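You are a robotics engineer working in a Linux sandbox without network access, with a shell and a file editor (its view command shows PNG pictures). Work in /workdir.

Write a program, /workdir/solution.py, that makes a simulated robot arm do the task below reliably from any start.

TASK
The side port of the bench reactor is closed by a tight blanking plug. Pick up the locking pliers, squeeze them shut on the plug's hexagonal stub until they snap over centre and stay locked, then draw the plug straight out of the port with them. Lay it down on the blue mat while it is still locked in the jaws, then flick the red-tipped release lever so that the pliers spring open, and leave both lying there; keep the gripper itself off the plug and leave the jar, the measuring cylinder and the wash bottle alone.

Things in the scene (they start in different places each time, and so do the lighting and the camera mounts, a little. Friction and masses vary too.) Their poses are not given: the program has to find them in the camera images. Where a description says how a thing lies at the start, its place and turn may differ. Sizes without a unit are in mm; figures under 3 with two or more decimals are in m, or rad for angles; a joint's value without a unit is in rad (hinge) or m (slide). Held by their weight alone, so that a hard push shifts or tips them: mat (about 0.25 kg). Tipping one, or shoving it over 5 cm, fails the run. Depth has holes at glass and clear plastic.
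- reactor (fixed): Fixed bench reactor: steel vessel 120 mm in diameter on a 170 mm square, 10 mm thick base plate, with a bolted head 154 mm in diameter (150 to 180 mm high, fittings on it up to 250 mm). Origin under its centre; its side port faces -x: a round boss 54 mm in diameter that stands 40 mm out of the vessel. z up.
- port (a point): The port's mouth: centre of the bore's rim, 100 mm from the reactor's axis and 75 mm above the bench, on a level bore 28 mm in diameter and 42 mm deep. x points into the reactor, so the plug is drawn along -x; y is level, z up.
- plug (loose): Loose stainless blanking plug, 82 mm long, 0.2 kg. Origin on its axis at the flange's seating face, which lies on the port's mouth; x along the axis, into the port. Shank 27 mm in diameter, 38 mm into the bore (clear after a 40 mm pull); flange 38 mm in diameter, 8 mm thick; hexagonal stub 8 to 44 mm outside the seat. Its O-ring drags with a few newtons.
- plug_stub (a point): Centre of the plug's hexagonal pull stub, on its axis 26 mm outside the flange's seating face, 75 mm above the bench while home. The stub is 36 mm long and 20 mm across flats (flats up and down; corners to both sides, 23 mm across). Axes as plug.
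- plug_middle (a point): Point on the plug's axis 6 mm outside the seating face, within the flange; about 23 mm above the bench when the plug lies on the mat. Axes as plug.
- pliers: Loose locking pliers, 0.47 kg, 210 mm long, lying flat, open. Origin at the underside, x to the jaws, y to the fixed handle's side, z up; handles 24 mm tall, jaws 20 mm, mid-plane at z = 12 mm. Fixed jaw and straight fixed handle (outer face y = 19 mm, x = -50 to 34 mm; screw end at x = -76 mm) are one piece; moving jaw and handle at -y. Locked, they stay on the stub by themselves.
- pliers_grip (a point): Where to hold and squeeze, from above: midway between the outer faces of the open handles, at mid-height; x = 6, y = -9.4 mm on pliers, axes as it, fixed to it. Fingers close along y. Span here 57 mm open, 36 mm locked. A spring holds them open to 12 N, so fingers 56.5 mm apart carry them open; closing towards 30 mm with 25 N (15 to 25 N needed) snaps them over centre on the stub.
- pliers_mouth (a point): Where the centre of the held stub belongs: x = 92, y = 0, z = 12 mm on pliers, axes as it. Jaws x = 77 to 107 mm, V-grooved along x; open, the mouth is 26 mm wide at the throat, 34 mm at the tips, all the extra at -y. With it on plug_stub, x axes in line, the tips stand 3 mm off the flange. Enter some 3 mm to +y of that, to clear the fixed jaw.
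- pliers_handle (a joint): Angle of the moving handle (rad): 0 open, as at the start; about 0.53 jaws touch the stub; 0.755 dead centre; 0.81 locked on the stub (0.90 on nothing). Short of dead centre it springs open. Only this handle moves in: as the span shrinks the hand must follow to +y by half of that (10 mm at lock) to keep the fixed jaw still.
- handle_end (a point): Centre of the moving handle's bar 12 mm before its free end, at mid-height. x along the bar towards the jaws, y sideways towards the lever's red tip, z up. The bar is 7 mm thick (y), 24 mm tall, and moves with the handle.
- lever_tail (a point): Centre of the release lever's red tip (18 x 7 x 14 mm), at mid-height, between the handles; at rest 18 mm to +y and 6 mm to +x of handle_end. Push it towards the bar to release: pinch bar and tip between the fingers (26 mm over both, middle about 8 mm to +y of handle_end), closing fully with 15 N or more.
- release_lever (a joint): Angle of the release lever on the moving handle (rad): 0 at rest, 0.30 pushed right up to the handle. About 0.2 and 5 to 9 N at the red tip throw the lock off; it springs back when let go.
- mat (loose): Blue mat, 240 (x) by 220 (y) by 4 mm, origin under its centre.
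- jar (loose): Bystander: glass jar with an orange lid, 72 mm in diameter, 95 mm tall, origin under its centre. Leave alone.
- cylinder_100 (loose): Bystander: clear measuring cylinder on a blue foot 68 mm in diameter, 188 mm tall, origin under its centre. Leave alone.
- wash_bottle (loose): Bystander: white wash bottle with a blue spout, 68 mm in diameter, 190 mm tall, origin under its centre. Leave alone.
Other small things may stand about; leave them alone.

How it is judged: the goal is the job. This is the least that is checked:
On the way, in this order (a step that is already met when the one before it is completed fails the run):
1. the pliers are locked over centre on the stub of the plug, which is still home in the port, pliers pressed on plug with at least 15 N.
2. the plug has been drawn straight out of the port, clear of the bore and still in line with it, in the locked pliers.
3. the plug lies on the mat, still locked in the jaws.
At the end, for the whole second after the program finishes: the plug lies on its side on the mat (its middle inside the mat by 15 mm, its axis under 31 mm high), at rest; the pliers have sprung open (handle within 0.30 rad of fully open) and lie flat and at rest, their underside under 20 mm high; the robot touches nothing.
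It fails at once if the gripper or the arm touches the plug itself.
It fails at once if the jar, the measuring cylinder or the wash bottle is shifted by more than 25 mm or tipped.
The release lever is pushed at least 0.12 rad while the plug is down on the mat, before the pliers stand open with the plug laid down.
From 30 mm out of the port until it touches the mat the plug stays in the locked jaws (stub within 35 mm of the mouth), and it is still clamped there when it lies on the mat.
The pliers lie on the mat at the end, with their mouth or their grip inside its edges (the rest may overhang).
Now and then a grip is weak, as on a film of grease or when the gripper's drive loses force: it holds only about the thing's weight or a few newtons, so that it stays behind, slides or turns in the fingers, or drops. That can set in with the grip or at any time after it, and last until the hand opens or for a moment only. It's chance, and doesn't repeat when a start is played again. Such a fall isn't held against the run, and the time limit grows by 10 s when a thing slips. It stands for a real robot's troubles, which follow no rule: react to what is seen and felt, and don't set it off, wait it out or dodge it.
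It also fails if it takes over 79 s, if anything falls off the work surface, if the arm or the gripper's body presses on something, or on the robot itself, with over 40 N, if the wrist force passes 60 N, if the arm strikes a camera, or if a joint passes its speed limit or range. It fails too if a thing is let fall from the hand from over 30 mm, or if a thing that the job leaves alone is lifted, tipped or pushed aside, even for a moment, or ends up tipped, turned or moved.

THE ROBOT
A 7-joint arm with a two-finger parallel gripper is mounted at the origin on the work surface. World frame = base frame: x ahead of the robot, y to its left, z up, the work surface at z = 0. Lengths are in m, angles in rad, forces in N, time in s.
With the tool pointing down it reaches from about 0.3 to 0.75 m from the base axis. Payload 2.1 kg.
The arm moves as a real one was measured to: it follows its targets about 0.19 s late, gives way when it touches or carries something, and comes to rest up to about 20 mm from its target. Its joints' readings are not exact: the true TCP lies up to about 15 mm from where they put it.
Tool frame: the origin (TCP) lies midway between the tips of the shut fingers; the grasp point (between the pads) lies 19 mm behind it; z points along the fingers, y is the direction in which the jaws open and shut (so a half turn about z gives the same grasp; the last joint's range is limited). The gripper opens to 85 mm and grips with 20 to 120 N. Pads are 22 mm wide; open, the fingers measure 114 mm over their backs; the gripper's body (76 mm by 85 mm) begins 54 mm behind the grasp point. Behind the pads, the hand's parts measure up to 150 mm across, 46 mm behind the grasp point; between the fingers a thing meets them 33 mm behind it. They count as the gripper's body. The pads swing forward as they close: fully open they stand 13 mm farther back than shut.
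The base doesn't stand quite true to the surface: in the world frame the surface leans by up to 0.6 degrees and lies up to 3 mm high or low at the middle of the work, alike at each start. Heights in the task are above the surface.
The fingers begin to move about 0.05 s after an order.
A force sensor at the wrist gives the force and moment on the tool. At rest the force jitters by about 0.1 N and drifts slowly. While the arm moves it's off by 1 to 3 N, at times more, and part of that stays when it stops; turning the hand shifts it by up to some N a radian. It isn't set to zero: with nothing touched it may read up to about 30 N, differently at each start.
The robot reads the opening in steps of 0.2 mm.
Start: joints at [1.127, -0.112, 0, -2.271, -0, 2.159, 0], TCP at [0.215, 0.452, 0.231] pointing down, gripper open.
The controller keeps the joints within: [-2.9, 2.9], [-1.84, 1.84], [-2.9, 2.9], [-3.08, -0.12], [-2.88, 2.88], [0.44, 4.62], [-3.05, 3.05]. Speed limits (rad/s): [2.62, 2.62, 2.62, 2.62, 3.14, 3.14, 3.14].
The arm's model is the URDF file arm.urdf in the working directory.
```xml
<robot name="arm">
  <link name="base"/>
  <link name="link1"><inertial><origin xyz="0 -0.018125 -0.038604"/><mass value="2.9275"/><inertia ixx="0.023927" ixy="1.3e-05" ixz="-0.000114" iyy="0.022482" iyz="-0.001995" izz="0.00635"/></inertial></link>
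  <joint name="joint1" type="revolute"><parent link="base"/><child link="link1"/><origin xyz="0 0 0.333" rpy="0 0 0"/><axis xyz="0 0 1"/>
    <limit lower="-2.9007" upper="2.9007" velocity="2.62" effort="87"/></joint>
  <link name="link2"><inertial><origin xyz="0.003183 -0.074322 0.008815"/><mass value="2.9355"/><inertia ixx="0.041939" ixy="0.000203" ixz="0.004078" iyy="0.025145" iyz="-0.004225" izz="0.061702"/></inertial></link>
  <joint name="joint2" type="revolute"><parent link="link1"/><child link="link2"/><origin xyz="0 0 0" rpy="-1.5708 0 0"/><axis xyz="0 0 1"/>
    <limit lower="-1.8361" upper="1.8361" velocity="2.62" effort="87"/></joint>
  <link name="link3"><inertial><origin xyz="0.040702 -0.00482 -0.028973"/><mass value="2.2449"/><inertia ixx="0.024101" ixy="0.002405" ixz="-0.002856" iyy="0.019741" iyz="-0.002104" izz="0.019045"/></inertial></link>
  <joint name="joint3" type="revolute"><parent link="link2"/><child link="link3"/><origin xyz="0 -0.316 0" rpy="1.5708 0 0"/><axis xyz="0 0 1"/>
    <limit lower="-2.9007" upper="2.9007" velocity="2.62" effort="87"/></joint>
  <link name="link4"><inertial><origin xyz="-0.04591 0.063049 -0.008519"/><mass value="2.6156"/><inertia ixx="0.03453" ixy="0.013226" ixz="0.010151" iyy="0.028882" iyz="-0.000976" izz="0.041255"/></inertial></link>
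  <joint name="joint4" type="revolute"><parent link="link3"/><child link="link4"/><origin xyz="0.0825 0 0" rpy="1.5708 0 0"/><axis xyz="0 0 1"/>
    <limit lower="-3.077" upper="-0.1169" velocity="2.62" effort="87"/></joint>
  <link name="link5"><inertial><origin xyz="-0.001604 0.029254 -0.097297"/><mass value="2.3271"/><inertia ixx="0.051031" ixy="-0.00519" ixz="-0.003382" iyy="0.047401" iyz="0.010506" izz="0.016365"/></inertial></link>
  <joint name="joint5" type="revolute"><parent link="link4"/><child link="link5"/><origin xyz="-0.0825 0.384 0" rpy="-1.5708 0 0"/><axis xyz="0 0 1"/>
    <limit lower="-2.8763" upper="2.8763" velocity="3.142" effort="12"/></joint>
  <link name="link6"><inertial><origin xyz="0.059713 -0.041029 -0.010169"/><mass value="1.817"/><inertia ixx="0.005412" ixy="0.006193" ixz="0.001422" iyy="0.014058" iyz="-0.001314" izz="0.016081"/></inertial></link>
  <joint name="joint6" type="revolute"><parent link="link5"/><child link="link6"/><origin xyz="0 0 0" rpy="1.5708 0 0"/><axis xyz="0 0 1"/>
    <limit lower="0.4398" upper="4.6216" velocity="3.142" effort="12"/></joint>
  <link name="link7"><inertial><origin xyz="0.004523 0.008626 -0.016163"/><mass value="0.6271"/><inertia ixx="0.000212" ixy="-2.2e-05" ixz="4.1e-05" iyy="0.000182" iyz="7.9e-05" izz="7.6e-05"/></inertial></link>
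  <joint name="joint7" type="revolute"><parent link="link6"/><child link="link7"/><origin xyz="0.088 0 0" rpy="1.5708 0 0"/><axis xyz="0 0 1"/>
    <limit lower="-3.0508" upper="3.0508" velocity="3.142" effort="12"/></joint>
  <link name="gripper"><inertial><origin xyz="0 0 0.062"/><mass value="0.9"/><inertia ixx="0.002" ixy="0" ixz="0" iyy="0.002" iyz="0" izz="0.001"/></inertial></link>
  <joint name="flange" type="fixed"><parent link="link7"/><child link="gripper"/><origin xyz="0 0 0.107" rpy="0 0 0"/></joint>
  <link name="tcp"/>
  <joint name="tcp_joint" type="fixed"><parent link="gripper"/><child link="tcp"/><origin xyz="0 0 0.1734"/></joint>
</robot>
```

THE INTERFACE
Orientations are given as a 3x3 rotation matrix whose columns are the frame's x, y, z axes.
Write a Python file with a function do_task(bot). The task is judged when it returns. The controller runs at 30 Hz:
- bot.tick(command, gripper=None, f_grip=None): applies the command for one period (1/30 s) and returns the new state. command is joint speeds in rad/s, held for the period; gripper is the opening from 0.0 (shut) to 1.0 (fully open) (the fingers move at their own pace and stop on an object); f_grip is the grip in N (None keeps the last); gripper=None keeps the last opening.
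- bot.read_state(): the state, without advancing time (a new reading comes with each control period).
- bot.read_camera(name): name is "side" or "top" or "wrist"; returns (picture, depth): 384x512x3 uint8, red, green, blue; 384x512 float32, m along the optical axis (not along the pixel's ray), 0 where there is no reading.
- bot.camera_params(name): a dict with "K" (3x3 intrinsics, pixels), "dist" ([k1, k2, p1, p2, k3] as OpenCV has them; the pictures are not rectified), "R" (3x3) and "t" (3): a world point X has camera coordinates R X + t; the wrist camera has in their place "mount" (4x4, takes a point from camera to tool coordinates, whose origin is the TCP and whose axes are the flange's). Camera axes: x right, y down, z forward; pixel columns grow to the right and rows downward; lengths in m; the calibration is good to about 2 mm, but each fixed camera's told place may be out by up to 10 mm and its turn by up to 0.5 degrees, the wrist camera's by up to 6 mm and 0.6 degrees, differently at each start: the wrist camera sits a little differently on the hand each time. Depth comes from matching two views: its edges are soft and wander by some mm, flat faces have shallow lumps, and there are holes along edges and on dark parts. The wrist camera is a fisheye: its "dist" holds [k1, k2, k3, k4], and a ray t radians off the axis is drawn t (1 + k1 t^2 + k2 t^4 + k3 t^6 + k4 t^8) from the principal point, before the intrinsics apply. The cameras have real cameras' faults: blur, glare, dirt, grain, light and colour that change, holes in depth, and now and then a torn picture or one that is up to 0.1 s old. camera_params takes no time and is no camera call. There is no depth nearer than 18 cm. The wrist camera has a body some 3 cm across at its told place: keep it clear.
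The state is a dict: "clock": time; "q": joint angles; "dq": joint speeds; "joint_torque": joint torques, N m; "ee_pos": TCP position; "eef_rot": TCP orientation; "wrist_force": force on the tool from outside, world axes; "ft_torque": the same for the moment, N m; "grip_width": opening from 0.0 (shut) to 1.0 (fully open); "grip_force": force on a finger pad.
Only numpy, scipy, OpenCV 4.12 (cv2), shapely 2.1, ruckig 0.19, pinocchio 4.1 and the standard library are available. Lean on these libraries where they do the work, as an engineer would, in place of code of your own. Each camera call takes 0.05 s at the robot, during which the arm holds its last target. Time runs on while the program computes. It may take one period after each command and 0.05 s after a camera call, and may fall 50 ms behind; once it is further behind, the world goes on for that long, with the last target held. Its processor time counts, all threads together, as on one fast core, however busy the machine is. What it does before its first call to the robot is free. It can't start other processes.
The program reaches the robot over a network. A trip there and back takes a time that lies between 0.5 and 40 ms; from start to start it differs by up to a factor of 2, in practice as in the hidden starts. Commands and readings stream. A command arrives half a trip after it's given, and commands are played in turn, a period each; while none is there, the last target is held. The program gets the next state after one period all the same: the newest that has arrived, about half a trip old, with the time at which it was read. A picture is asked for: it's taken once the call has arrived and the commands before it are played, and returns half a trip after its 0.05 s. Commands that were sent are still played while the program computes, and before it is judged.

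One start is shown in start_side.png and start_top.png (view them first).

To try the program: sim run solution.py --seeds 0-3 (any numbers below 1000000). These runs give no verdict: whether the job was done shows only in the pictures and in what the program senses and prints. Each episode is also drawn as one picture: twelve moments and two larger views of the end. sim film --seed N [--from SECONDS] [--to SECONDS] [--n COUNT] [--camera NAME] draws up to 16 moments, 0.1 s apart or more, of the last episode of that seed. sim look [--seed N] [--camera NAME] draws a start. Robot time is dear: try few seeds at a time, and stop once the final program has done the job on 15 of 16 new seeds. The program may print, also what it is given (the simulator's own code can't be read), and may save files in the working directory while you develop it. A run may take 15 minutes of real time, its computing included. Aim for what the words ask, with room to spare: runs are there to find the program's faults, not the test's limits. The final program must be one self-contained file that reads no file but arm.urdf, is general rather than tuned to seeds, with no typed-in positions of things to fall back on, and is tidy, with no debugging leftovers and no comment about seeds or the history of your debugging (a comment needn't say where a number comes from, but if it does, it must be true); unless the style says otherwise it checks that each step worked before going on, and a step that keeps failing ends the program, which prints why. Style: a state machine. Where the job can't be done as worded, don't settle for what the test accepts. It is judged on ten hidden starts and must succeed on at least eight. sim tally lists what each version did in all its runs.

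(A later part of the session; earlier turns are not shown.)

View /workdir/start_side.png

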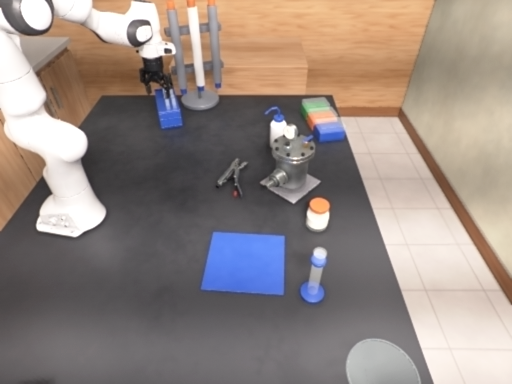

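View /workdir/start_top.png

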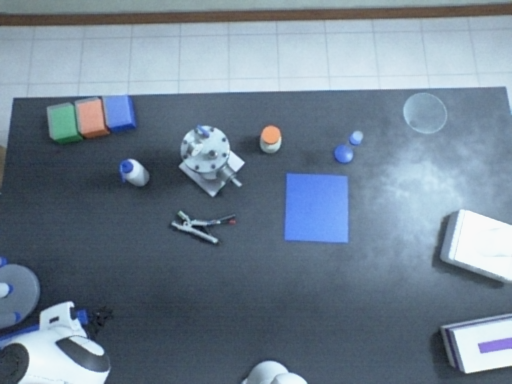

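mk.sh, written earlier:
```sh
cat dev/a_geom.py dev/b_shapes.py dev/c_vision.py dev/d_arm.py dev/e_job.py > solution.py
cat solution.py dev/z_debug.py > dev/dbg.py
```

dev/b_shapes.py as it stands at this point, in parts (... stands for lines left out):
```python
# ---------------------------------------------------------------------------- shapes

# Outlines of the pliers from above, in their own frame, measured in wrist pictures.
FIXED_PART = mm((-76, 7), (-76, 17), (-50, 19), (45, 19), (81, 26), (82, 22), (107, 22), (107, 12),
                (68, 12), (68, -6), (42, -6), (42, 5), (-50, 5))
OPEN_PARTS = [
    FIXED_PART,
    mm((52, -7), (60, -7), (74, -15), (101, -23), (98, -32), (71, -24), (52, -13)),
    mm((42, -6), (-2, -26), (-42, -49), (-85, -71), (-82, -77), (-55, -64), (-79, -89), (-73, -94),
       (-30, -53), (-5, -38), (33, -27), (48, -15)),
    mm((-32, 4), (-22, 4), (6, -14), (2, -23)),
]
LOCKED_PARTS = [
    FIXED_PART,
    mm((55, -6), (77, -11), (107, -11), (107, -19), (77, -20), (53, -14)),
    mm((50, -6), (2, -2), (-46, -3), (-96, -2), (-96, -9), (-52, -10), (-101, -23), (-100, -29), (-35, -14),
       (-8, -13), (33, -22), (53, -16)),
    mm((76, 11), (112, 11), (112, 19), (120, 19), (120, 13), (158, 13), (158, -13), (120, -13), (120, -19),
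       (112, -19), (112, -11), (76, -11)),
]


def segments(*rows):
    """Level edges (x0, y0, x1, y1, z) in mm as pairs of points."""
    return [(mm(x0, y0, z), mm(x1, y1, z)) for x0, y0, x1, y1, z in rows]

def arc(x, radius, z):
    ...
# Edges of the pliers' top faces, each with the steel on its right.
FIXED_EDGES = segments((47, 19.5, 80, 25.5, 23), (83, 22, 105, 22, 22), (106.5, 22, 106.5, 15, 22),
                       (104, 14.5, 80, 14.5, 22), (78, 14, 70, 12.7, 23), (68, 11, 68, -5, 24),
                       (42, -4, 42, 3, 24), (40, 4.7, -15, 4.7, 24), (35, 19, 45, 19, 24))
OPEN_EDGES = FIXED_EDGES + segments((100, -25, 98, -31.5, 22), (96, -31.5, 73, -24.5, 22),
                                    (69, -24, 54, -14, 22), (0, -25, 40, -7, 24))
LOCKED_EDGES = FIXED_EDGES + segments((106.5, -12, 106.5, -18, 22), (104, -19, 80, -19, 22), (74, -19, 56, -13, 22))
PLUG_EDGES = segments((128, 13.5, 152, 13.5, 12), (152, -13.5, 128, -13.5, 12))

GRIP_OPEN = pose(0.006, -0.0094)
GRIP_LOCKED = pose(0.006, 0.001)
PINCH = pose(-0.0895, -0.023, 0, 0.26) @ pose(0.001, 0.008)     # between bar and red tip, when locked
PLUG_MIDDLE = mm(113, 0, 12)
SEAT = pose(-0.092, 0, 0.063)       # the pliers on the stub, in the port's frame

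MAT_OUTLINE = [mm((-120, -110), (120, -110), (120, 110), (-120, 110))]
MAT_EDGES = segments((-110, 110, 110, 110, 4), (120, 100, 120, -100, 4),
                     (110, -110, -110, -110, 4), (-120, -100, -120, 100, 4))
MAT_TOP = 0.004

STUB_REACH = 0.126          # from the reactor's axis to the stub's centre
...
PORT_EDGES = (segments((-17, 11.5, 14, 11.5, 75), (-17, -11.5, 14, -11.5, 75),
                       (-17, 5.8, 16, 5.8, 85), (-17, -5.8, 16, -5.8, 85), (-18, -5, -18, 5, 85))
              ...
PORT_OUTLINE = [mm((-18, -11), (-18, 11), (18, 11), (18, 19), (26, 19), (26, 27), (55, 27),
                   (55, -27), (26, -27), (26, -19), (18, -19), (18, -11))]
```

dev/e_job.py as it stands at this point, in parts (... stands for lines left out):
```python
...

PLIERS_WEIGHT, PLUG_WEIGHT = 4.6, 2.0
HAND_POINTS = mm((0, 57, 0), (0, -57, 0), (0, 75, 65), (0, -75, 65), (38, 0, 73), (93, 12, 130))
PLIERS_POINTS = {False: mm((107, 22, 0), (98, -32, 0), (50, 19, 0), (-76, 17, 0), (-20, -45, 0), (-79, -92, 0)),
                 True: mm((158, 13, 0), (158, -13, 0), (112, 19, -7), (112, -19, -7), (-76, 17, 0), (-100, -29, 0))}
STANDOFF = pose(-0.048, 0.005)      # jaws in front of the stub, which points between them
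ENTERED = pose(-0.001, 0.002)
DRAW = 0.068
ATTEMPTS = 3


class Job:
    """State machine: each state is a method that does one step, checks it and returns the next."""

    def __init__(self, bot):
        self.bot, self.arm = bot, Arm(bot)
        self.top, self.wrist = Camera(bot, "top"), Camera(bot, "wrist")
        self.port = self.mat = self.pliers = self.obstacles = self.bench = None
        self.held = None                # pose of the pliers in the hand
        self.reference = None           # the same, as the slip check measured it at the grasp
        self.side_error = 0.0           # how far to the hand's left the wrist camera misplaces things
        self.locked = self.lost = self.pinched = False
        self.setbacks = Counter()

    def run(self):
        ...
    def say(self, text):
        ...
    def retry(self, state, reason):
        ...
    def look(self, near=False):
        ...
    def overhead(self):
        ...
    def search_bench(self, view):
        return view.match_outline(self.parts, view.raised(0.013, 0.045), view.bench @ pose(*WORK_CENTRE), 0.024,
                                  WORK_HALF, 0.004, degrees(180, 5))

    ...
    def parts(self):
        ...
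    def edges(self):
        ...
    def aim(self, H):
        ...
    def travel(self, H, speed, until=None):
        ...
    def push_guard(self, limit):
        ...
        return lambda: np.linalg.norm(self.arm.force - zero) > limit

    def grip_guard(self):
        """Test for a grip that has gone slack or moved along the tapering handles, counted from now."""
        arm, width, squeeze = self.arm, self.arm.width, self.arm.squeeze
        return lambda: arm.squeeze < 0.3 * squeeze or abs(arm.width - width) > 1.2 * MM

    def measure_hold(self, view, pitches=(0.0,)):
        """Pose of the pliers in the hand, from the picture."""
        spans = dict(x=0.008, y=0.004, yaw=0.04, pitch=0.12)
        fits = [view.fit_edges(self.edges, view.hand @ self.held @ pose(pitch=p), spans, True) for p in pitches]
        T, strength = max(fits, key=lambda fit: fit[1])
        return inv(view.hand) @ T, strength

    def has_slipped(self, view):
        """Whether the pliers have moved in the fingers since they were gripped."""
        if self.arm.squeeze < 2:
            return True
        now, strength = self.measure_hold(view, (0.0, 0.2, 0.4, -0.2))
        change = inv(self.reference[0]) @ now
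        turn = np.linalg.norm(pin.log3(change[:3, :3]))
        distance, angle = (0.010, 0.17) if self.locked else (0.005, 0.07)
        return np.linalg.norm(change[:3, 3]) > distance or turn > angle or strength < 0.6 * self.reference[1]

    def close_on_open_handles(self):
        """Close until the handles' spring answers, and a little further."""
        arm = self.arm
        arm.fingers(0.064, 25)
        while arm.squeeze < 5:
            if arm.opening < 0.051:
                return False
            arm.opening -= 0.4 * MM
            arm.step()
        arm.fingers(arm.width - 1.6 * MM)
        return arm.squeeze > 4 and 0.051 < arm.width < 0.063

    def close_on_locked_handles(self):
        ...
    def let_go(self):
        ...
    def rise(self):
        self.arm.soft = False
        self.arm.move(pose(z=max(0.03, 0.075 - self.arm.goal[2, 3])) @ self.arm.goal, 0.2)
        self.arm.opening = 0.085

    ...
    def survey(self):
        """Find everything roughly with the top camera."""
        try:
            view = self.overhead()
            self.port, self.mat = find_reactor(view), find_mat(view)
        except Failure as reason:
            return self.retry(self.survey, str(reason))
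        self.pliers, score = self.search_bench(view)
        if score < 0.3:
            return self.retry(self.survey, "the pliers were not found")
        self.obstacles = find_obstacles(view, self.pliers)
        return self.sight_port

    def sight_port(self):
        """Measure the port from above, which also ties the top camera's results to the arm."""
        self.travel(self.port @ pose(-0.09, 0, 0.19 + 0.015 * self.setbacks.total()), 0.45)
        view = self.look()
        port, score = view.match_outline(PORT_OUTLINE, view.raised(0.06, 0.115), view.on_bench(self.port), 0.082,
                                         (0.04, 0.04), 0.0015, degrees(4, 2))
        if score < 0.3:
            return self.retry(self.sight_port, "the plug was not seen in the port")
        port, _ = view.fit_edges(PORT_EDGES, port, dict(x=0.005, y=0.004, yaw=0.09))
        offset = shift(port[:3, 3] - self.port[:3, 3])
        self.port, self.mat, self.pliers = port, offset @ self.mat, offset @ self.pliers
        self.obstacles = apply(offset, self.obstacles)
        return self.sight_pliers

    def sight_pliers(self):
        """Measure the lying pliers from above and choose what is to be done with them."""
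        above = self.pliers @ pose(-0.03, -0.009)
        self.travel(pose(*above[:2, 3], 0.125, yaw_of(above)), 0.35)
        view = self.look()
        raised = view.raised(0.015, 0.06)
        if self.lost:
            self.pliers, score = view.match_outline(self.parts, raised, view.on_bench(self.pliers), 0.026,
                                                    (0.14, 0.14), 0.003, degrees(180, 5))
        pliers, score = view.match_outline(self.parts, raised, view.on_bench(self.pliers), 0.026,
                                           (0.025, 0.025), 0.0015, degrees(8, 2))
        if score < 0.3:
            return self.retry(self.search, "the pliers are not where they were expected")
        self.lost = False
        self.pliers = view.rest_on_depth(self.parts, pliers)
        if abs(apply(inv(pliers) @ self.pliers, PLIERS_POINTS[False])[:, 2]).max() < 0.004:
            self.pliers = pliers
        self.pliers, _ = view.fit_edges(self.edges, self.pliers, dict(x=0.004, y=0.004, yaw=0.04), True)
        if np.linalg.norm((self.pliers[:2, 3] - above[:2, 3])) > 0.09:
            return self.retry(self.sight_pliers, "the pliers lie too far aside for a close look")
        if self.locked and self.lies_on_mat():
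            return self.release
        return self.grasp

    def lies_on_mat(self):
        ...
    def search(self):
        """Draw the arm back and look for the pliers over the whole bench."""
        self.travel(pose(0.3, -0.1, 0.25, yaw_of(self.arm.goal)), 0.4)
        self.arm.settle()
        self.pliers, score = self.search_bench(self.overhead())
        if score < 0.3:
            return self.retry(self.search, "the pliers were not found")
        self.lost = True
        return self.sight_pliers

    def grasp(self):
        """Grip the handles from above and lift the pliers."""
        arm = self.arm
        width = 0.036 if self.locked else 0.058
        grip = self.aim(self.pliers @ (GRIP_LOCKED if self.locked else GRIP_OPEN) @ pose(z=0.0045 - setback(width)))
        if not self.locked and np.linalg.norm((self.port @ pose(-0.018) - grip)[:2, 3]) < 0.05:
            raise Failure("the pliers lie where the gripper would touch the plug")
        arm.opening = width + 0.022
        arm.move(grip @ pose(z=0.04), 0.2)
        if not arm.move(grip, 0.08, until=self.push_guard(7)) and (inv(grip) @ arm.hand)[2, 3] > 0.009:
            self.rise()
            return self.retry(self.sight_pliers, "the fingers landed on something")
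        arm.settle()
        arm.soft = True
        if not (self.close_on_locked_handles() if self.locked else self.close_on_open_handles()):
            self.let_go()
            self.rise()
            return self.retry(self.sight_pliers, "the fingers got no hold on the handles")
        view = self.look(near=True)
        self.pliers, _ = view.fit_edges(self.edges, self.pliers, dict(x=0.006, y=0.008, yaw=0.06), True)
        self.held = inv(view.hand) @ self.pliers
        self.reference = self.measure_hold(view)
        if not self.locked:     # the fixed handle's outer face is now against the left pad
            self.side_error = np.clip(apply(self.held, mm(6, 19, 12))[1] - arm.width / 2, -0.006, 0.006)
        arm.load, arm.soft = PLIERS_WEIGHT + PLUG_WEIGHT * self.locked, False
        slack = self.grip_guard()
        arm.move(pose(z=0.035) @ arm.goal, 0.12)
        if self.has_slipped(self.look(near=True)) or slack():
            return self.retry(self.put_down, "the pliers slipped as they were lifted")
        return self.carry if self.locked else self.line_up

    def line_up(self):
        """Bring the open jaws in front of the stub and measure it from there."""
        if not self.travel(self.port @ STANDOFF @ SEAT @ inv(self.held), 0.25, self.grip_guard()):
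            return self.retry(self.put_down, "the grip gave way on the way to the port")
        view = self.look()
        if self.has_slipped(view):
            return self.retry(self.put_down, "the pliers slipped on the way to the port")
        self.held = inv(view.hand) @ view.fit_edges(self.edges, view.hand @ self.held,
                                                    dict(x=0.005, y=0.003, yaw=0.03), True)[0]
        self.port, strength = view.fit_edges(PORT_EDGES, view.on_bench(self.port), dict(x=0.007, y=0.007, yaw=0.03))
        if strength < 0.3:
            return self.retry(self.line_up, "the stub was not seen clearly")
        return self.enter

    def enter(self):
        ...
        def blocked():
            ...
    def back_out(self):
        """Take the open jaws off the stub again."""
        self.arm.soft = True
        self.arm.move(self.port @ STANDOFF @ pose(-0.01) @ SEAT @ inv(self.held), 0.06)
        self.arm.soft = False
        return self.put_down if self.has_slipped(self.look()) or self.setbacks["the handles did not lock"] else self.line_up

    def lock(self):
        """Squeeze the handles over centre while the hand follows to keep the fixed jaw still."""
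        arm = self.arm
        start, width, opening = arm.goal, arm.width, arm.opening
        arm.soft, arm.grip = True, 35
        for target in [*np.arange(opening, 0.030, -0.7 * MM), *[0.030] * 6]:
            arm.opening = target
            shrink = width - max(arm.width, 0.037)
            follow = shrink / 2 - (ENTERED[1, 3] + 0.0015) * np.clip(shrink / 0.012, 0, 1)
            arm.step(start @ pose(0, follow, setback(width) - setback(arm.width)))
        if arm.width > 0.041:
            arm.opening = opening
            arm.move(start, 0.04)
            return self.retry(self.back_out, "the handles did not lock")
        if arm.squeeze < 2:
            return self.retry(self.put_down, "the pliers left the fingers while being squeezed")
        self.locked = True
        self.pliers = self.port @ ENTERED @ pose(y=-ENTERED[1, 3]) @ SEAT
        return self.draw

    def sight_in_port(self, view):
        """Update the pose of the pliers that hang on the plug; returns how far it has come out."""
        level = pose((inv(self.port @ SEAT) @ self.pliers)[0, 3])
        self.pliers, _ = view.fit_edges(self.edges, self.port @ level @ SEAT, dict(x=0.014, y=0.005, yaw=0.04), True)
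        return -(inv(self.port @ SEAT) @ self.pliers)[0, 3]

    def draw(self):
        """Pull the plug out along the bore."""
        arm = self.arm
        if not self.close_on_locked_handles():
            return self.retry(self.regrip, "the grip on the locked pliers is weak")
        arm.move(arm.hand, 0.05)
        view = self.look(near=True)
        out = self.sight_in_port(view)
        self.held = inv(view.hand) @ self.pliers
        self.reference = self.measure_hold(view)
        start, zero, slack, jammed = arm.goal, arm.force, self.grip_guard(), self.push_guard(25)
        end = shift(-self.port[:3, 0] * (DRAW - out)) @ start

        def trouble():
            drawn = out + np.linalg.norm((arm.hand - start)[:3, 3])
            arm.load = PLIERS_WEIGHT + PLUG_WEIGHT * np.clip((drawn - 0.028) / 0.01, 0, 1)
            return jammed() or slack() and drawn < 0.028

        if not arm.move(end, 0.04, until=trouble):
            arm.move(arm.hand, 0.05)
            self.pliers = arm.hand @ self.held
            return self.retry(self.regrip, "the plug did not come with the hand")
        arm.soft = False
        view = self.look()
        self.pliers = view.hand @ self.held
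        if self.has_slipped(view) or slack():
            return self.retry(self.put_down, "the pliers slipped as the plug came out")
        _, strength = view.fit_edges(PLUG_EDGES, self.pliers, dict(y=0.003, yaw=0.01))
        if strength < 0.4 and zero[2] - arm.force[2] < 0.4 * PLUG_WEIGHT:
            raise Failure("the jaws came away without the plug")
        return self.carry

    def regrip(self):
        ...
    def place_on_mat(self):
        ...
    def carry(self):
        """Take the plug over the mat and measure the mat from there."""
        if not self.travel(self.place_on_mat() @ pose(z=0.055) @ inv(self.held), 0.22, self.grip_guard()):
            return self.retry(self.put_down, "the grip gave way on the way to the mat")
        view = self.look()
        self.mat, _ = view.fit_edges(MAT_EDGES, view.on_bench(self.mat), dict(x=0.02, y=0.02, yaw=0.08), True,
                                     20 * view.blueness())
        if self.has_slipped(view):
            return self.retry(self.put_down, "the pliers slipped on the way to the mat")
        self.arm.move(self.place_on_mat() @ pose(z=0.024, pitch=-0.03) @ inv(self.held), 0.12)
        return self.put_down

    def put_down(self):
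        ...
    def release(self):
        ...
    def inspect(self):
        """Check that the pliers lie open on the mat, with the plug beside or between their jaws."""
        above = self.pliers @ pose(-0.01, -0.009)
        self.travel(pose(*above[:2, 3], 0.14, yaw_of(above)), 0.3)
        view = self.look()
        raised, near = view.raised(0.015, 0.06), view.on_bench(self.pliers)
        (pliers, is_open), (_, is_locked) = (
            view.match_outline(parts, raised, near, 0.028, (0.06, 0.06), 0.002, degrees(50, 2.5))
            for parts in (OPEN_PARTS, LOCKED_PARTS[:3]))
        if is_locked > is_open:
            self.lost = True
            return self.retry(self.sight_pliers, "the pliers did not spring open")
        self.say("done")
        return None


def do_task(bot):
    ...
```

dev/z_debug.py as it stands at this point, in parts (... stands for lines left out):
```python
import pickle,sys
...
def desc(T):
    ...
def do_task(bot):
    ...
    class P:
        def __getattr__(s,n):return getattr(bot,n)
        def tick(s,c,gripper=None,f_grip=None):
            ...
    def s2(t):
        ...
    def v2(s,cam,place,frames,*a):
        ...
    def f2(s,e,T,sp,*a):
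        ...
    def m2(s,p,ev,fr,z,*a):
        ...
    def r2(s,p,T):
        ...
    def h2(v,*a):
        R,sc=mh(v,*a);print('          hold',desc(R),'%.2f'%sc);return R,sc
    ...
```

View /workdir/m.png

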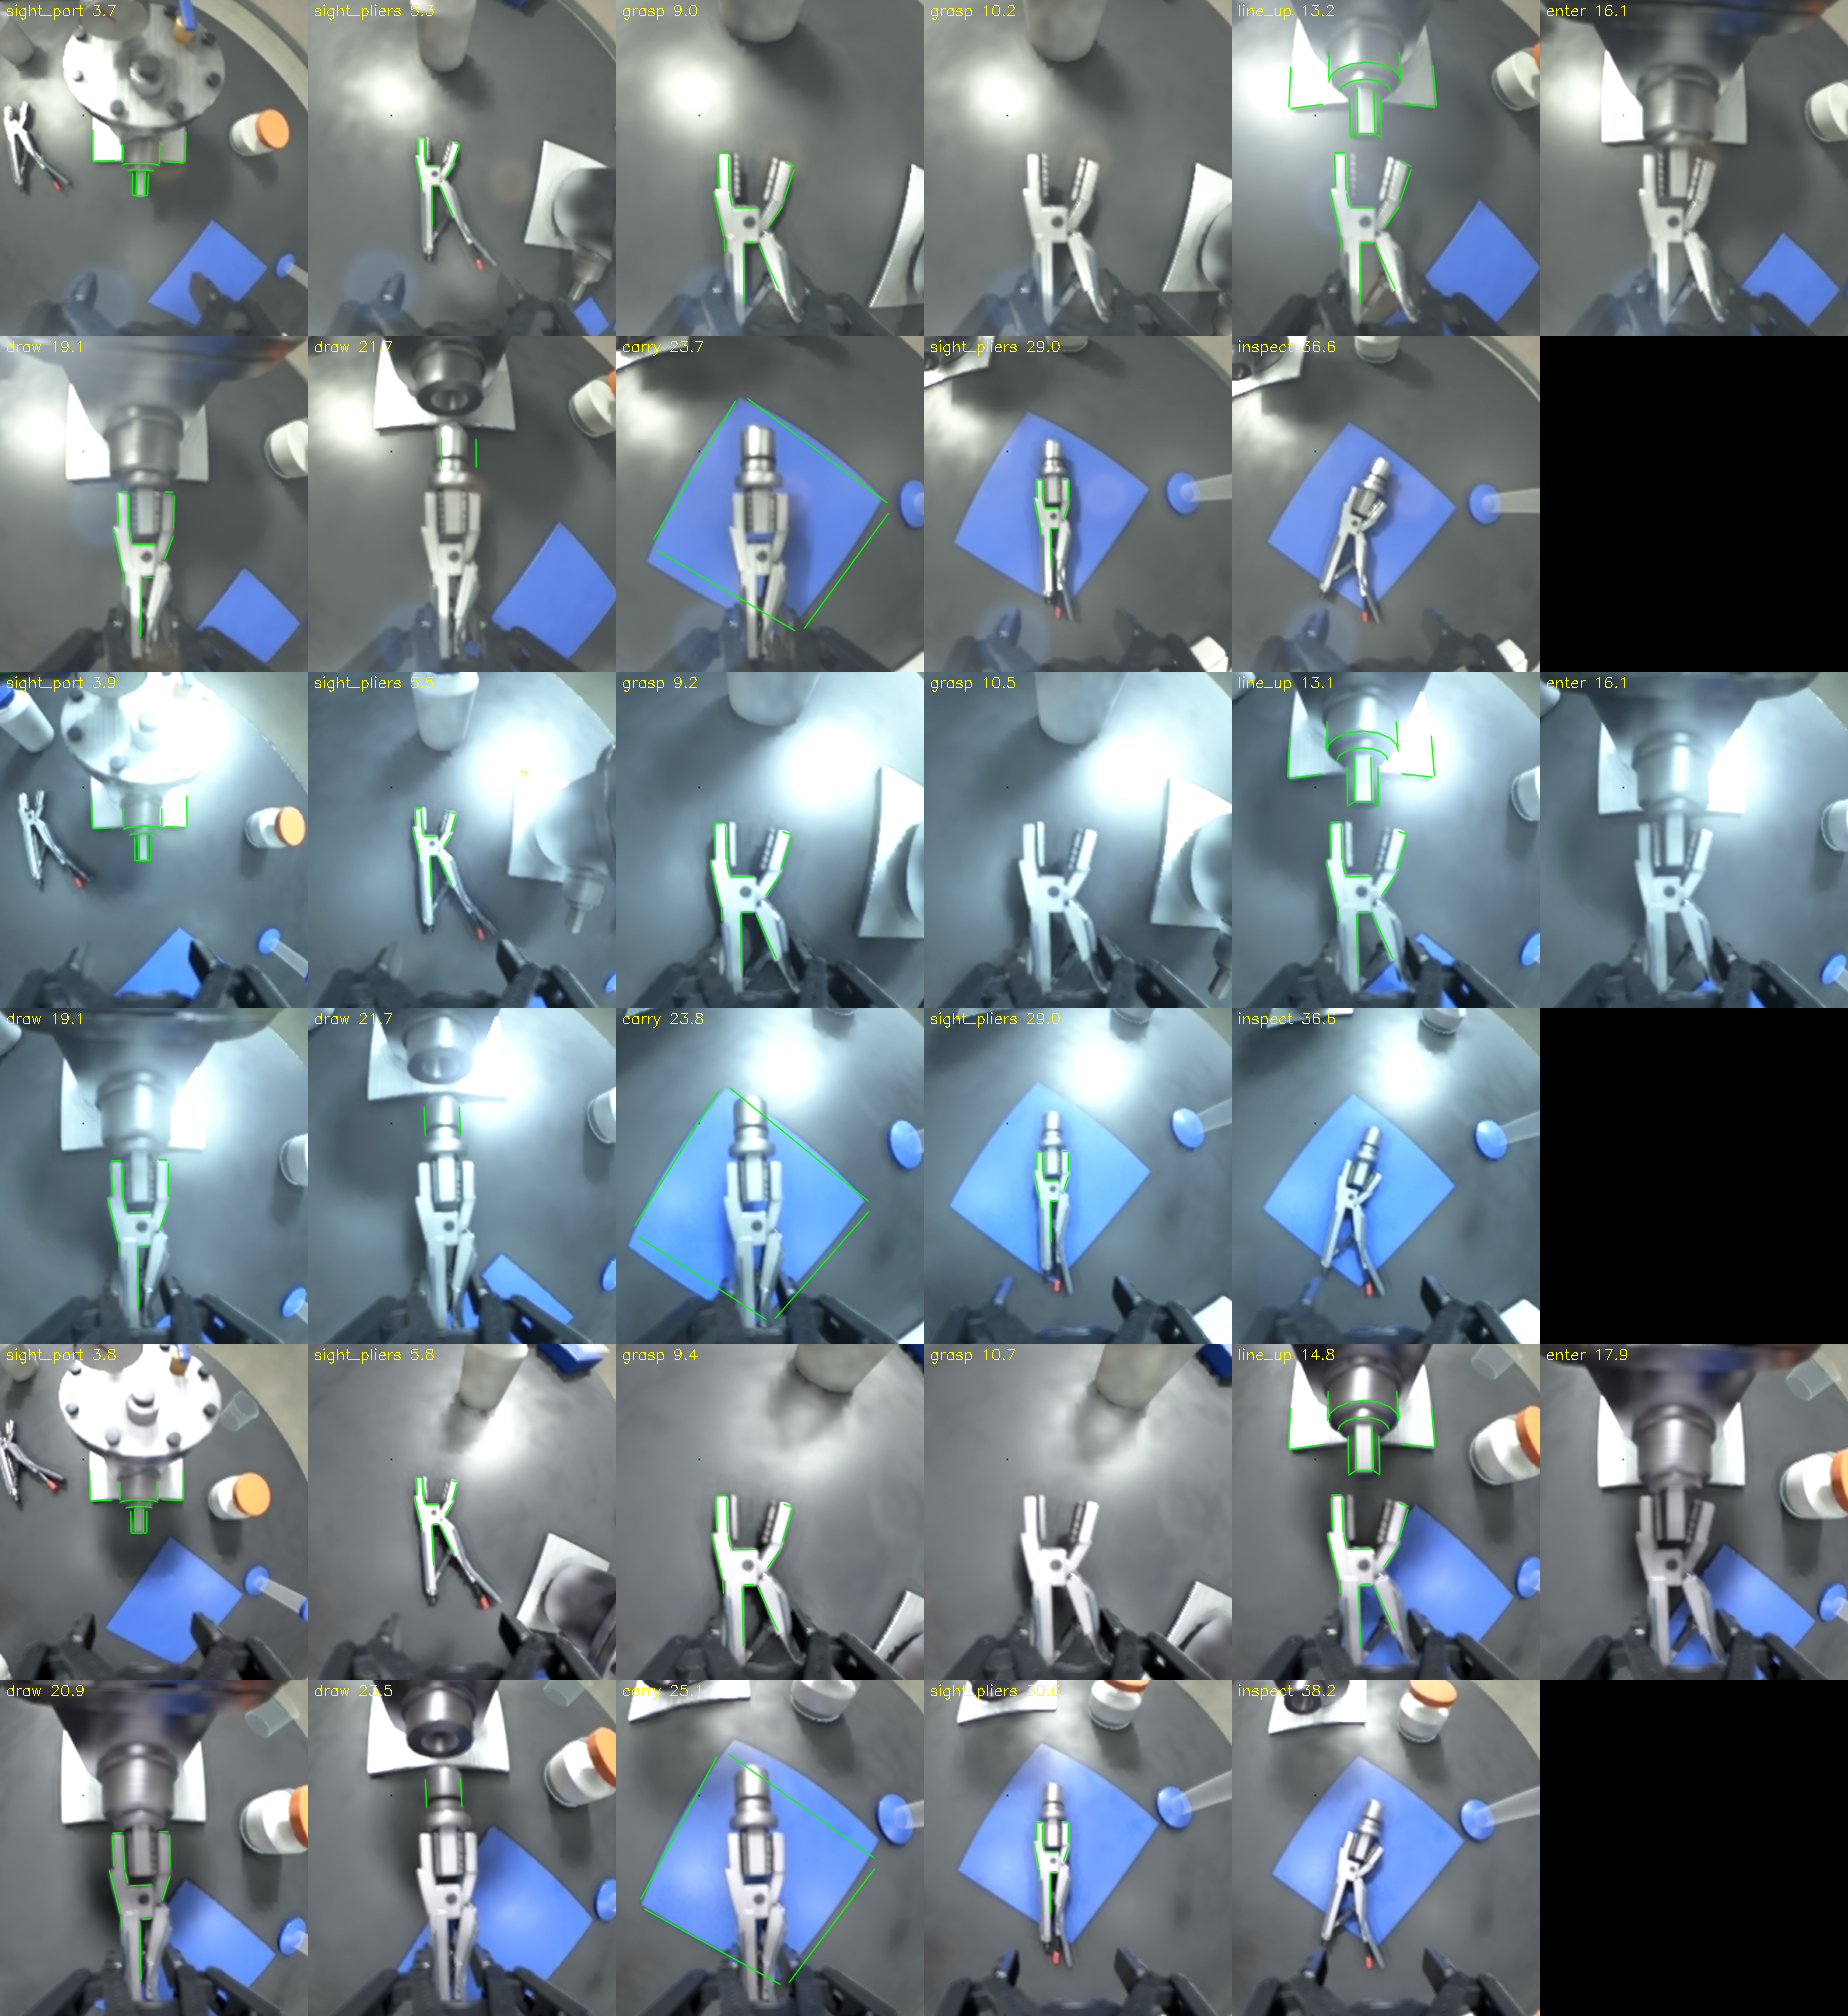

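```bash
cd /workdir; python3 - <<'E'
def rep(s,a,b):
    assert s.count(a)==1,(s.count(a),a);return s.replace(a,b)
s=open('dev/b_shapes.py').read()
s=rep(s,"PLUG_EDGES = segments((128, 13.5, 152, 13.5, 12), (152, -13.5, 128, -13.5, 12))","PLUG_EDGES = segments((82, 5.8, 108, 5.8, 22), (108, -5.8, 82, -5.8, 22),\n                      (138, 11, 154, 11, 16), (154, -11, 138, -11, 16))")
s=rep(s,'''    mm((76, 11), (112, 11), (112, 19), (120, 19), (120, 13), (158, 13), (158, -13), (120, -13), (120, -19),
       (112, -19), (112, -11), (76, -11)),
]''','''    PLUG_OUTLINE + PLUG_MIDDLE[:2],
]''')
s=rep(s,"PLUG_MIDDLE = mm(113, 0, 12)\n","")
s=rep(s,"# Outlines of the pliers",'''# The plug from above, about its middle, and where that is on the pliers that hold it.
PLUG_OUTLINE = mm((-38, 11), (-2, 11), (-2, 19), (6, 19), (6, 13), (44, 13),
                  (44, -13), (6, -13), (6, -19), (-2, -19), (-2, -11), (-38, -11))
PLUG_MIDDLE = mm(114, 0, 12)

# Outlines of the pliers''')
open('dev/b_shapes.py','w').write(s)

s=open('dev/e_job.py').read()
s=rep(s,'''        self.port = self.mat = self.pliers = self.obstacles = self.bench = None
''','''        self.home = self.arm.hand
        self.port = self.mat = self.pliers = self.obstacles = self.bench = None
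        self.offset = np.eye(4)         # from the top camera's results to the wrist camera's
''')
s=rep(s,'''        self.locked = self.lost = self.pinched = False
''','''        self.locked = False
        self.lost = False               # the pliers may lie some way from self.pliers
        self.slips = 0
''')
s=rep(s,'''        return view.match_outline(self.parts, view.raised(0.013, 0.045), view.bench @ pose(*WORK_CENTRE), 0.024,
                                  WORK_HALF, 0.004, degrees(180, 5))
''','''        pliers, score = view.match_outline(self.parts, view.raised(0.013, 0.045), view.bench @ pose(*WORK_CENTRE),
                                           0.024, WORK_HALF, 0.004, degrees(180, 5))
        self.pliers = self.offset @ pliers
        return score > 0.3
''')
s=rep(s,'''        self.pliers, score = self.search_bench(view)
        if score < 0.3:''','''        if not self.search_bench(view):''')
s=rep(s,'''        self.travel(pose(0.3, -0.1, 0.25, yaw_of(self.arm.goal)), 0.4)
        self.arm.settle()
        self.pliers, score = self.search_bench(self.overhead())
        if score < 0.3:''','''        self.travel(pose(*self.home[:3, 3], yaw_of(self.home) - np.pi / 2), 0.5)
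        self.arm.settle()
        if not self.search_bench(self.overhead()):''')
a=s.index("    def measure_hold");b=s.index("    def close_on_open")
s=s[:a]+'''    def measure_hold(self, view, pitches=(0.0,)):
        """Pose of the pliers in the hand, from the picture."""
        spans = dict(x=0.008, y=0.004, yaw=0.04, pitch=0.12)
        fits = [view.fit_edges(self.edges, view.hand @ self.held @ pose(pitch=p), spans, True) for p in pitches]
        return inv(view.hand) @ strongest(fits)[0]

    def has_slipped(self, view):
        """Whether the pliers have moved in the fingers. Glare can mimic that, so each alarm raises the bar."""
        change = inv(self.reference) @ self.measure_hold(view, (0.0, 0.2, 0.4, -0.2))
        distance, angle = (0.010, 0.17) if self.locked else (0.005, 0.08)
        moved = max(np.linalg.norm(change[:3, 3]) / distance, np.linalg.norm(pin.log3(change[:3, :3])) / angle)
        slipped = self.arm.squeeze < 2 or moved > 1 + 0.3 * self.slips
        self.slips += slipped
        return slipped

'''+s[b:]
s=rep(s,'''        self.travel(self.port @ pose(-0.09, 0, 0.19 + 0.015 * self.setbacks.total()), 0.45)''','''        unseen = "the plug was not seen in the port"
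        self.travel(self.port @ pose(-0.09, 0, 0.19 + 0.015 * self.setbacks[unseen]), 0.45)''')
s=rep(s,'''self.sight_port, "the plug was not seen in the port")''','''self.sight_port, unseen)''')
s=rep(s,'''        offset = shift(port[:3, 3] - self.port[:3, 3])
        self.port, self.mat, self.pliers = port, offset @ self.mat, offset @ self.pliers
        self.obstacles = apply(offset, self.obstacles)''','''        self.offset = shift(port[:3, 3] - self.port[:3, 3])
        self.port, self.mat, self.pliers = port, self.offset @ self.mat, self.offset @ self.pliers
        self.obstacles = apply(self.offset, self.obstacles)''')
s=rep(s,"            self.pliers, score = view.match_outline(self.parts, raised, view.on_bench(self.pliers), 0.026,\n                                                    (0.14","            self.pliers, _ = view.match_outline(self.parts, raised, view.on_bench(self.pliers), 0.026,\n                                                (0.14")
s=rep(s,'''        if np.linalg.norm((self.pliers[:2, 3] - above[:2, 3])) > 0.09:
            return self.retry(self.sight_pliers, "the pliers lie too far aside for a close look")''','''        aside = inv(above) @ self.pliers
        if np.linalg.norm(aside[:2, 3]) > 0.08 or abs(yaw_of(aside)) > 0.6:
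            return self.retry(self.sight_pliers, "the pliers lie too far aside for a close look")''')
s=rep(s,'''        arm.move(pose(z=0.035) @ arm.goal, 0.12)
''','''        front = apply(inv(self.port) @ self.pliers, PLIERS_POINTS[self.locked])
        under = max(front[abs(front[:, 1]) < 0.05, 0], default=-1) - (0.01 if self.locked else -0.03)
        if under > 0:           # they fell under the port: out from there before going up
            arm.move(pose(z=0.008) @ arm.goal, 0.08)
            arm.move(shift(-self.port[:3, 0] * under) @ arm.goal, 0.08, until=self.push_guard(15))
        arm.move(pose(z=0.035) @ arm.goal, 0.12)
''')
s=rep(s,'''        if not self.travel(self.port @ STANDOFF @ SEAT @ inv(self.held), 0.25, self.grip_guard()):''','''        unclear = "the stub was not seen clearly"
        standoff = self.port @ STANDOFF @ pose(-0.012 * self.setbacks[unclear])
        if not self.travel(standoff @ SEAT @ inv(self.held), 0.25, self.grip_guard()):''')
s=rep(s,'''        self.port, strength = view.fit_edges(PORT_EDGES, view.on_bench(self.port), dict(x=0.007, y=0.007, yaw=0.03))
        if strength < 0.3:
            return self.retry(self.line_up, "the stub was not seen clearly")
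''','''        port, strength = view.fit_edges(PORT_EDGES, view.on_bench(self.port), dict(x=0.007, y=0.008, yaw=0.03))
        if strength < 0.28:
            return self.retry(self.line_up, unclear)
        self.port = port
''')
s=rep(s,'''        self.arm.soft = False
        return self.put_down if self.has_slipped(self.look()) or self.setbacks["the handles did not lock"] else self.line_up
''','''        self.arm.soft = False
        return self.put_down
''')
s=rep(s,'"""Take the open jaws off the stub again."""','"""Take the open jaws off the stub again, so that the pliers can be gripped afresh."""')
s=rep(s,"        self.pliers = self.port @ ENTERED @ pose(y=-ENTERED[1, 3]) @ SEAT\n","        self.pliers = arm.hand @ pose(y=(arm.width - width) / 2) @ self.held\n")
a=s.index("    def sight_in_port");b=s.index("    def draw")
s=s[:a]+'''    def sight_in_port(self, view, shifts=(0.0,)):
        """Update the pose of the pliers that hang on the plug; returns how far that has come out."""
        level = view.on_bench(self.pliers, SEAT[2, 3])
        fits = [view.fit_edges(self.edges, level @ pose(x), dict(x=0.012, y=0.005, yaw=0.04), True) for x in shifts]
        self.pliers, _ = strongest(fits)
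        return -(inv(self.port @ SEAT) @ self.pliers)[0, 3]

'''+s[b:]
s=rep(s,'''        if self.has_slipped(view) or slack():
            return self.retry(self.put_down, "the pliers slipped as the plug came out")
        _, strength = view.fit_edges(PLUG_EDGES, self.pliers, dict(y=0.003, yaw=0.01))
''','''        if self.has_slipped(view) or slack():
            if arm.squeeze > 2 and self.sight_in_port(view, (0, 0.02, 0.04, 0.06)) < NEARLY_OUT:
                return self.retry(self.regrip, "the plug did not come with the hand")
            return self.retry(self.put_down, "the pliers slipped as the plug came out")
        _, strength = view.fit_edges(PLUG_EDGES, self.pliers, dict(y=0.002, yaw=0.01))
''')
s=s.replace("(drawn - 0.028)","(drawn - NEARLY_OUT)").replace("jammed() or slack() and drawn < 0.028","jammed() or (slack() and drawn < NEARLY_OUT)")
s=rep(s,"DRAW = 0.068\n","DRAW = 0.068                        # pull that leaves the plug well clear of the port\nNEARLY_OUT = 0.028                  # beyond this the bore would no longer carry plug and pliers\n")
s=rep(s,'''        self.mat, _ = view.fit_edges(MAT_EDGES, view.on_bench(self.mat), dict(x=0.02, y=0.02, yaw=0.08), True,
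                                     20 * view.blueness())
''','''        blue, spans = 20 * view.blueness(), dict(x=0.02, y=0.02, yaw=0.08)
        self.mat, _ = strongest(view.fit_edges(MAT_EDGES, view.on_bench(self.mat) @ pose(yaw=turn), spans, True, blue)
                                for turn in (0, np.pi / 2))
''')
s=rep(s,'''        self.say("done")
        return None''','''        if is_open < 0.4:
            return self.retry(self.inspect, "the pliers were not seen to lie open")
        plug, score = view.match_outline([PLUG_OUTLINE], view.raised(0.015, 0.055), pliers @ pose(PLUG_MIDDLE[0]),
                                         0.03, (0.05, 0.05), 0.002, degrees(60, 10))
        margins = inside_mat(self.mat, np.array([plug[:3, 3], (pliers @ GRIP_OPEN)[:3, 3]]))
        if score < 0.2 or margins[0] < 0.015 or margins[1] < 0:
            return self.retry(self.inspect, "plug and pliers were not seen to lie on the mat")
        self.say(f"done: the pliers lie open and the plug is {margins[0] / MM:.0f} mm inside the mat")
        return None''')
s=rep(s,'''        above = self.pliers @ pose(-0.01, -0.009)
        self.travel(pose(*above[:2, 3], 0.14, yaw_of(above)), 0.3)''','''        above = self.pliers @ pose(-0.01, -0.009)
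        self.travel(pose(*above[:2, 3], 0.16, yaw_of(above)), 0.3)''')
s=rep(s,"class Job:",'''def strongest(fits):
    return max(fits, key=lambda fit: fit[1])


class Job:''')
open('dev/e_job.py','w').write(s)
s=open('dev/z_debug.py').read()
s=rep(s,"R,sc=mh(v,*a);print('          hold',desc(R),'%.2f'%sc);return R,sc","R=mh(v,*a);print('          hold',desc(R));return R")
s+='''
def fault(state,delay,kind,dur=99,force=2.):
    z={'t0':None,'done':False,'op':None}
    def f(cur,job,g,fg):
        a=job.arm;t=a.state['clock']
        if z['t0'] is None and cur['s']==state and t-cur['t']>delay:z['t0']=t;z['op']=a.width;z['g']=g;print('   >>> fault',kind,t)
        if z['t0'] is None or z['done']:return g,fg
        if t-z['t0']>dur or (kind!='drop' and g*.085>a.width+.012):z['done']=True;print('   >>> fault ends',t);return g,fg
        if kind=='drop':return (z['op']+.012)/.085,fg
        z['op']+=np.clip((a.squeeze-force)*2e-5,-1e-4,6e-4)
        return max(g,z['op']/.085),fg
    return f
'''
open('dev/z_debug.py','w').write(s)
E
cat > dev/inj.sh <<'E'
# usage: inj.sh name seed "fault args"
cp dev/dbg.py dev/inj_$1.py; echo "INJECT=fault($3)" >> dev/inj_$1.py
sim run dev/inj_$1.py --seeds $2 > dev/inj_$1.txt
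E
sh dev/mk.sh
sh dev/inj.sh a 8 "'line_up',1.0,'drop',.4"; sh dev/inj.sh b 10 "'carry',.4,'weak',99,4."; sh dev/inj.sh c 11 "'draw',1.5,'weak',99,1.5"; cat dev/inj_[abc].txt | cut -c1-110 | sed 's/^ *//'
```

```text
seed 8: ran (48.04 s, 1.0 s of it while the program computed)
peaks (forces smoothed over 0.04 s; joint_speed as a share of its limit): {'wrist_N': 7.45, 'joint_speed': 0
printed:
key 75851
0.0 s  survey   w 84.9 sq 0.0 F [-0.2  0.5  8. ]
0.0 s  sight_port   w 84.9 sq 0.0 F [-0.2  0.5  8. ]
outline [ 9. -6.  2.] 0.55
edges PORT_EDGES [-0.6 -1.9  0.7] 0.67
3.7 s  sight_pliers   w 84.9 sq 0.0 F [ 8.3 10.9  7.8]
outline [1.5 4.5 2. ] 0.69
rest [-1.4  0.2  0. ]
edges OPEN_EDGES [-0.3  1.1 -1.4] 0.80
5.2 s  grasp   w 84.9 sq 0.0 F [ 9.  10.   7.8]
edges OPEN_EDGES [1.3 0.4 1.5] 0.68
hold [-5.4  9.3 -0.7  1.3  0.3 -0. ]
hold [-5.9  8.3 -0.7  1.9  1.2 -0. ]
10.0 s  line_up   w 58.3 sq 6.2 F [ 9.1 10.1  3.2]
>>> fault drop 11.0583
11.3 s  the grip gave way on the way to the port   w 70.4 sq 0.0 F [ 8.5 10.3  8. ]
11.3 s  put_down   w 70.4 sq 0.0 F [ 8.5 10.3  8. ]
>>> fault ends 11.4583
13.3 s  sight_pliers   w 80.0 sq 0.0 F [ 8.7 10.6  8. ]
outline [ 0. 18.  0.] 0.62
outline [-3.  -1.5  2. ] 0.71
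rest [-1.2  0.3  0. ]
edges OPEN_EDGES [-1.4  0.9  0.1] 0.78
14.7 s  grasp   w 84.9 sq 0.0 F [ 8.7 10.8  7.8]
edges OPEN_EDGES [3.1 0.7 1.4] 0.65
hold [-3.4  9.  -0.3  1.4  0.7 -0. ]
hold [-3.4  9.1 -0.4  0.9  2.1 -0. ]
19.8 s  line_up   w 58.8 sq 5.9 F [ 8.3 10.9  3. ]
hold [-3.9  8.1 -0.4  1.8  3.   0. ]
edges OPEN_EDGES [ 0.6 -1.   0.3] 0.50
edges PORT_EDGES [-0.6  4.8 -0.6] 0.64
21.5 s  enter   w 58.8 sq 5.9 F [ 8.3 10.7  3.1]
hold [-3.9 12.5  0.2 -1.4  3.5 -0.5]
24.6 s  lock   w 58.8 sq 5.9 F [ 8.2 10.7  3.1]
26.2 s  draw   w 35.9 sq 35.5 F [ 9.7 10.1  3.3]
edges LOCKED_EDGES [-1.1  0.9  1. ] 0.74
hold [-4.1 -2.2 -5.6  2.8  1.2  0.1]
hold [-5.7 -2.4 -5.3  3.3  6.1  0.2]
edges PLUG_EDGES [0.  1.7 0.8] 0.63
30.2 s  carry   w 33.9 sq 59.8 F [ 8.3 10.7  1. ]
edges MAT_EDGES [-11.   14.7   2.9] 0.36
edges MAT_EDGES [26.2  3.3  2.8] 0.49
hold [-5.6 -2.2 -5.8  2.9  6.4  0.1]
34.0 s  put_down   w 33.9 sq 59.8 F [ 8.2 10.5  1. ]
37.3 s  sight_pliers   w 53.9 sq 0.0 F [ 8.4 10.4  8.6]
outline [0. 3. 0.] 0.72
outline [-1.5 -1.5  0. ] 0.75
rest [ 5.  -1.9  0. ]
edges LOCKED_EDGES [-1.4 -0.5 -0.2] 0.78
38.8 s  release   w 84.9 sq 0.0 F [ 8.2 10.8  7.9]
45.1 s  inspect   w 49.7 sq 0.0 F [ 6.8 11.8  8.4]
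outline [  4.   32.  -17.5] 0.71
outline [  2.   32.  -17.5] 0.36
outline [ 2. -2.  0.] 0.65
46.6 s  done: the pliers lie open and the plug is 78 mm inside the mat   w 84.9 sq 0.0 F [ 8.5 10.7  8. ]
side_error -0.0010056854032036051 port [587.8 136.5   7.3  56.1  -0.   -1.5]
seed 8 drawn, picture: /workdir/pics/film_24_8.png
1 run
seed 10: ran (47.18 s, 0.94 s of it while the program computed)
peaks (forces smoothed over 0.04 s; joint_speed as a share of its limit): {'wrist_N': 7.8, 'joint_speed': 0.
printed:
key 9116
0.0 s  survey   w 84.9 sq 0.0 F [ 3.1 16.4  9.6]
0.0 s  sight_port   w 84.9 sq 0.0 F [ 3.1 16.4  9.6]
outline [-1.5 -6.   0. ] 0.56
edges PORT_EDGES [ 0.2 -1.4  2.1] 0.66
3.6 s  sight_pliers   w 84.9 sq 0.0 F [ 7.5 14.5  9.5]
outline [4.5 3.  2. ] 0.71
rest [-1.2  0.3  0. ]
edges OPEN_EDGES [-0.8  0.7 -0.4] 0.83
5.4 s  grasp   w 84.9 sq 0.0 F [ 7.5 14.5  9.4]
edges OPEN_EDGES [0.4 0.8 0. ] 0.80
hold [-6.3 12.2 -1.6 -0.  -0.1  0.1]
hold [-6.5 13.5 -1.6 -0.6  1.1  0.1]
10.2 s  line_up   w 58.3 sq 6.1 F [ 7.5 14.5  4.7]
hold [-6.  12.4 -1.6  0.   0.6  0.1]
edges OPEN_EDGES [0.9 0.2 0. ] 0.70
edges PORT_EDGES [-2.   3.4 -0.5] 0.66
13.2 s  enter   w 58.3 sq 6.0 F [ 7.6 14.4  5. ]
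hold [-6.  12.6 -1.6  0.2  0.7  0.1]
16.1 s  lock   w 58.3 sq 6.0 F [ 7.6 14.   4.7]
17.7 s  draw   w 36.7 sq 35.5 F [ 8.5 12.8  4.6]
edges LOCKED_EDGES [-0.9 -0.5  1.2] 0.79
hold [-6.6  1.7 -6.   1.2  0.5  0.1]
hold [-7.1  1.4 -5.6  1.6  2.2  0.3]
edges PLUG_EDGES [-0.   2.5  0.4] 0.51
21.7 s  carry   w 34.9 sq 61.0 F [ 7.5 14.2  2.8]
>>> fault weak 22.0917
22.4 s  the grip gave way on the way to the mat   w 38.7 sq 9.7 F [ 7.9 12.2  4.5]
22.4 s  put_down   w 38.7 sq 9.7 F [ 7.9 12.2  4.5]
>>> fault ends 23.2917
24.4 s  sight_pliers   w 57.3 sq 0.0 F [ 7.9 13.8 10. ]
outline [-9.  6.  0.] 0.68
outline [-1.5 -1.5  2. ] 0.76
rest [ 2.5 -0.9 -8.3]
edges LOCKED_EDGES [-0.4 -3.1 -0.1] 0.79
25.9 s  grasp   w 84.9 sq 0.0 F [ 7.5 14.2  9.4]
edges LOCKED_EDGES [ 2.1 -0.6  1. ] 0.81
hold [-1.7  0.5 -3.9  1.1 -3.4 -0. ]
hold [-1.7  0.6 -3.6  1.1 -3.2 -0. ]
30.5 s  carry   w 35.0 sq 58.5 F [ 7.9 14.   3.1]
edges MAT_EDGES [-2.5 -7.3  0.5] 0.37
edges MAT_EDGES [-17.7  -2.8   1.1] 0.53
hold [-2.8  1.4 -3.9  0.6 -1.9 -0. ]
33.2 s  put_down   w 35.0 sq 58.6 F [ 6.8 14.3  2.5]
36.6 s  sight_pliers   w 55.0 sq 0.0 F [ 7.4 14.2  9.8]
outline [-0. -0.  0.] 0.73
outline [-0.  0.  0.] 0.76
rest [ 5.2 -1.7  0. ]
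edges LOCKED_EDGES [-1.9  0.2 -0.4] 0.77
38.0 s  release   w 84.9 sq 0.0 F [ 7.5 14.3  9.5]
44.2 s  inspect   w 49.9 sq 0.0 F [ 7.5 14.8  9.8]
outline [  6.   32.  -17.5] 0.72
outline [  4.   32.  -17.5] 0.37
outline [ 2. -4.  0.] 0.64
45.7 s  done: the pliers lie open and the plug is 77 mm inside the mat   w 84.9 sq 0.0 F [ 7.6 14.1  9.8]
side_error 0.0021903522450322788 port [606.4  49.2   3.5  39.6  -0.3  -0.8]
seed 10 drawn, picture: /workdir/pics/film_25_10.png
1 run
seed 11: ran (42.36 s, 0.47 s of it while the program computed)
peaks (forces smoothed over 0.04 s; joint_speed as a share of its limit): {'wrist_N': 7.85, 'joint_speed': 0
printed:
key 10072
0.0 s  survey   w 84.9 sq 0.0 F [-7.4  4.7 -5.6]
0.0 s  sight_port   w 84.9 sq 0.0 F [-7.4  4.7 -5.6]
outline [ 15.  -16.5   4. ] 0.55
edges PORT_EDGES [-0.3 -1.  -1. ] 0.65
3.7 s  sight_pliers   w 84.9 sq 0.0 F [-5.1  9.  -5.5]
outline [6.  1.5 0. ] 0.72
rest [-1.1  0.5  0. ]
edges OPEN_EDGES [-2.9  0.4  0.6] 0.82
5.4 s  grasp   w 84.9 sq 0.0 F [-6.2  9.5 -5.5]
edges OPEN_EDGES [ 2.8 -1.6  0.1] 0.72
hold [-5.4  6.2 -1.1  0.3  1.1 -0.1]
hold [-11.2   7.1   0.3  -3.2  19.   -0.8]
10.2 s  the pliers slipped as they were lifted   w 58.8 sq 5.6 F [-6.3  9.4 -9.9]
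10.2 s  put_down   w 58.8 sq 5.6 F [-6.3  9.4 -9.9]
14.2 s  sight_pliers   w 80.0 sq 0.0 F [-6.3  9.6 -5.3]
outline [ 0. -0. -5.] 0.65
outline [-1.5 -1.5  2. ] 0.70
rest [-1.1  0.3  0. ]
edges OPEN_EDGES [-0.3  1.  -0.7] 0.81
15.6 s  grasp   w 84.9 sq 0.0 F [-6.   9.6 -5.7]
edges OPEN_EDGES [1.3 1.4 1.2] 0.71
hold [-5.9  6.3 -1.1  1.2  0.5 -0. ]
hold [-11.5   6.    0.2  -2.1  18.3  -0.8]
20.5 s  the pliers slipped as they were lifted   w 59.1 sq 5.8 F [-5.9  9.4 -9.9]
20.5 s  put_down   w 59.1 sq 5.8 F [-5.9  9.4 -9.9]
24.4 s  sight_pliers   w 80.0 sq 0.0 F [-6.3  9.4 -5.5]
outline [ 0.  0. -5.] 0.67
outline [ 1.5 -1.5  0. ] 0.70
rest [-1.2  0.3  0. ]
edges OPEN_EDGES [-1.9  1.4  0.2] 0.82
25.8 s  grasp   w 84.9 sq 0.0 F [-6.1  9.6 -5.5]
edges OPEN_EDGES [0.9 0.7 1.5] 0.70
hold [-6.9  6.3 -1.1  1.4  1.2  0. ]
hold [-11.8   5.4   0.1  -1.9  18.1  -0.7]
30.7 s  the pliers slipped as they were lifted   w 59.1 sq 6.0 F [ -6.    9.4 -10. ]
30.7 s  put_down   w 59.1 sq 6.0 F [ -6.    9.4 -10. ]
34.6 s  sight_pliers   w 80.0 sq 0.0 F [-6.1  9.3 -5.3]
outline [ 0. -0. -5.] 0.70
outline [1.5 0.  0. ] 0.72
rest [-1.   0.5  0. ]
edges OPEN_EDGES [-2.3 -0.2  0.5] 0.82
36.1 s  grasp   w 84.9 sq 0.0 F [-5.8  9.2 -5.3]
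edges OPEN_EDGES [0.9 1.1 1.2] 0.70
hold [-5.7  6.2 -1.1  1.2  0.3  0. ]
hold [-11.9   6.    0.2  -2.2  18.5  -0.8]
stopped: the pliers slipped as they were lifted, 4 times
side_error -0.004309401141651285 port [593.5 115.4   5.1  37.   -0.4  -1.4]
seed 11 drawn, picture: /workdir/pics/film_26_11.png
1 run
```

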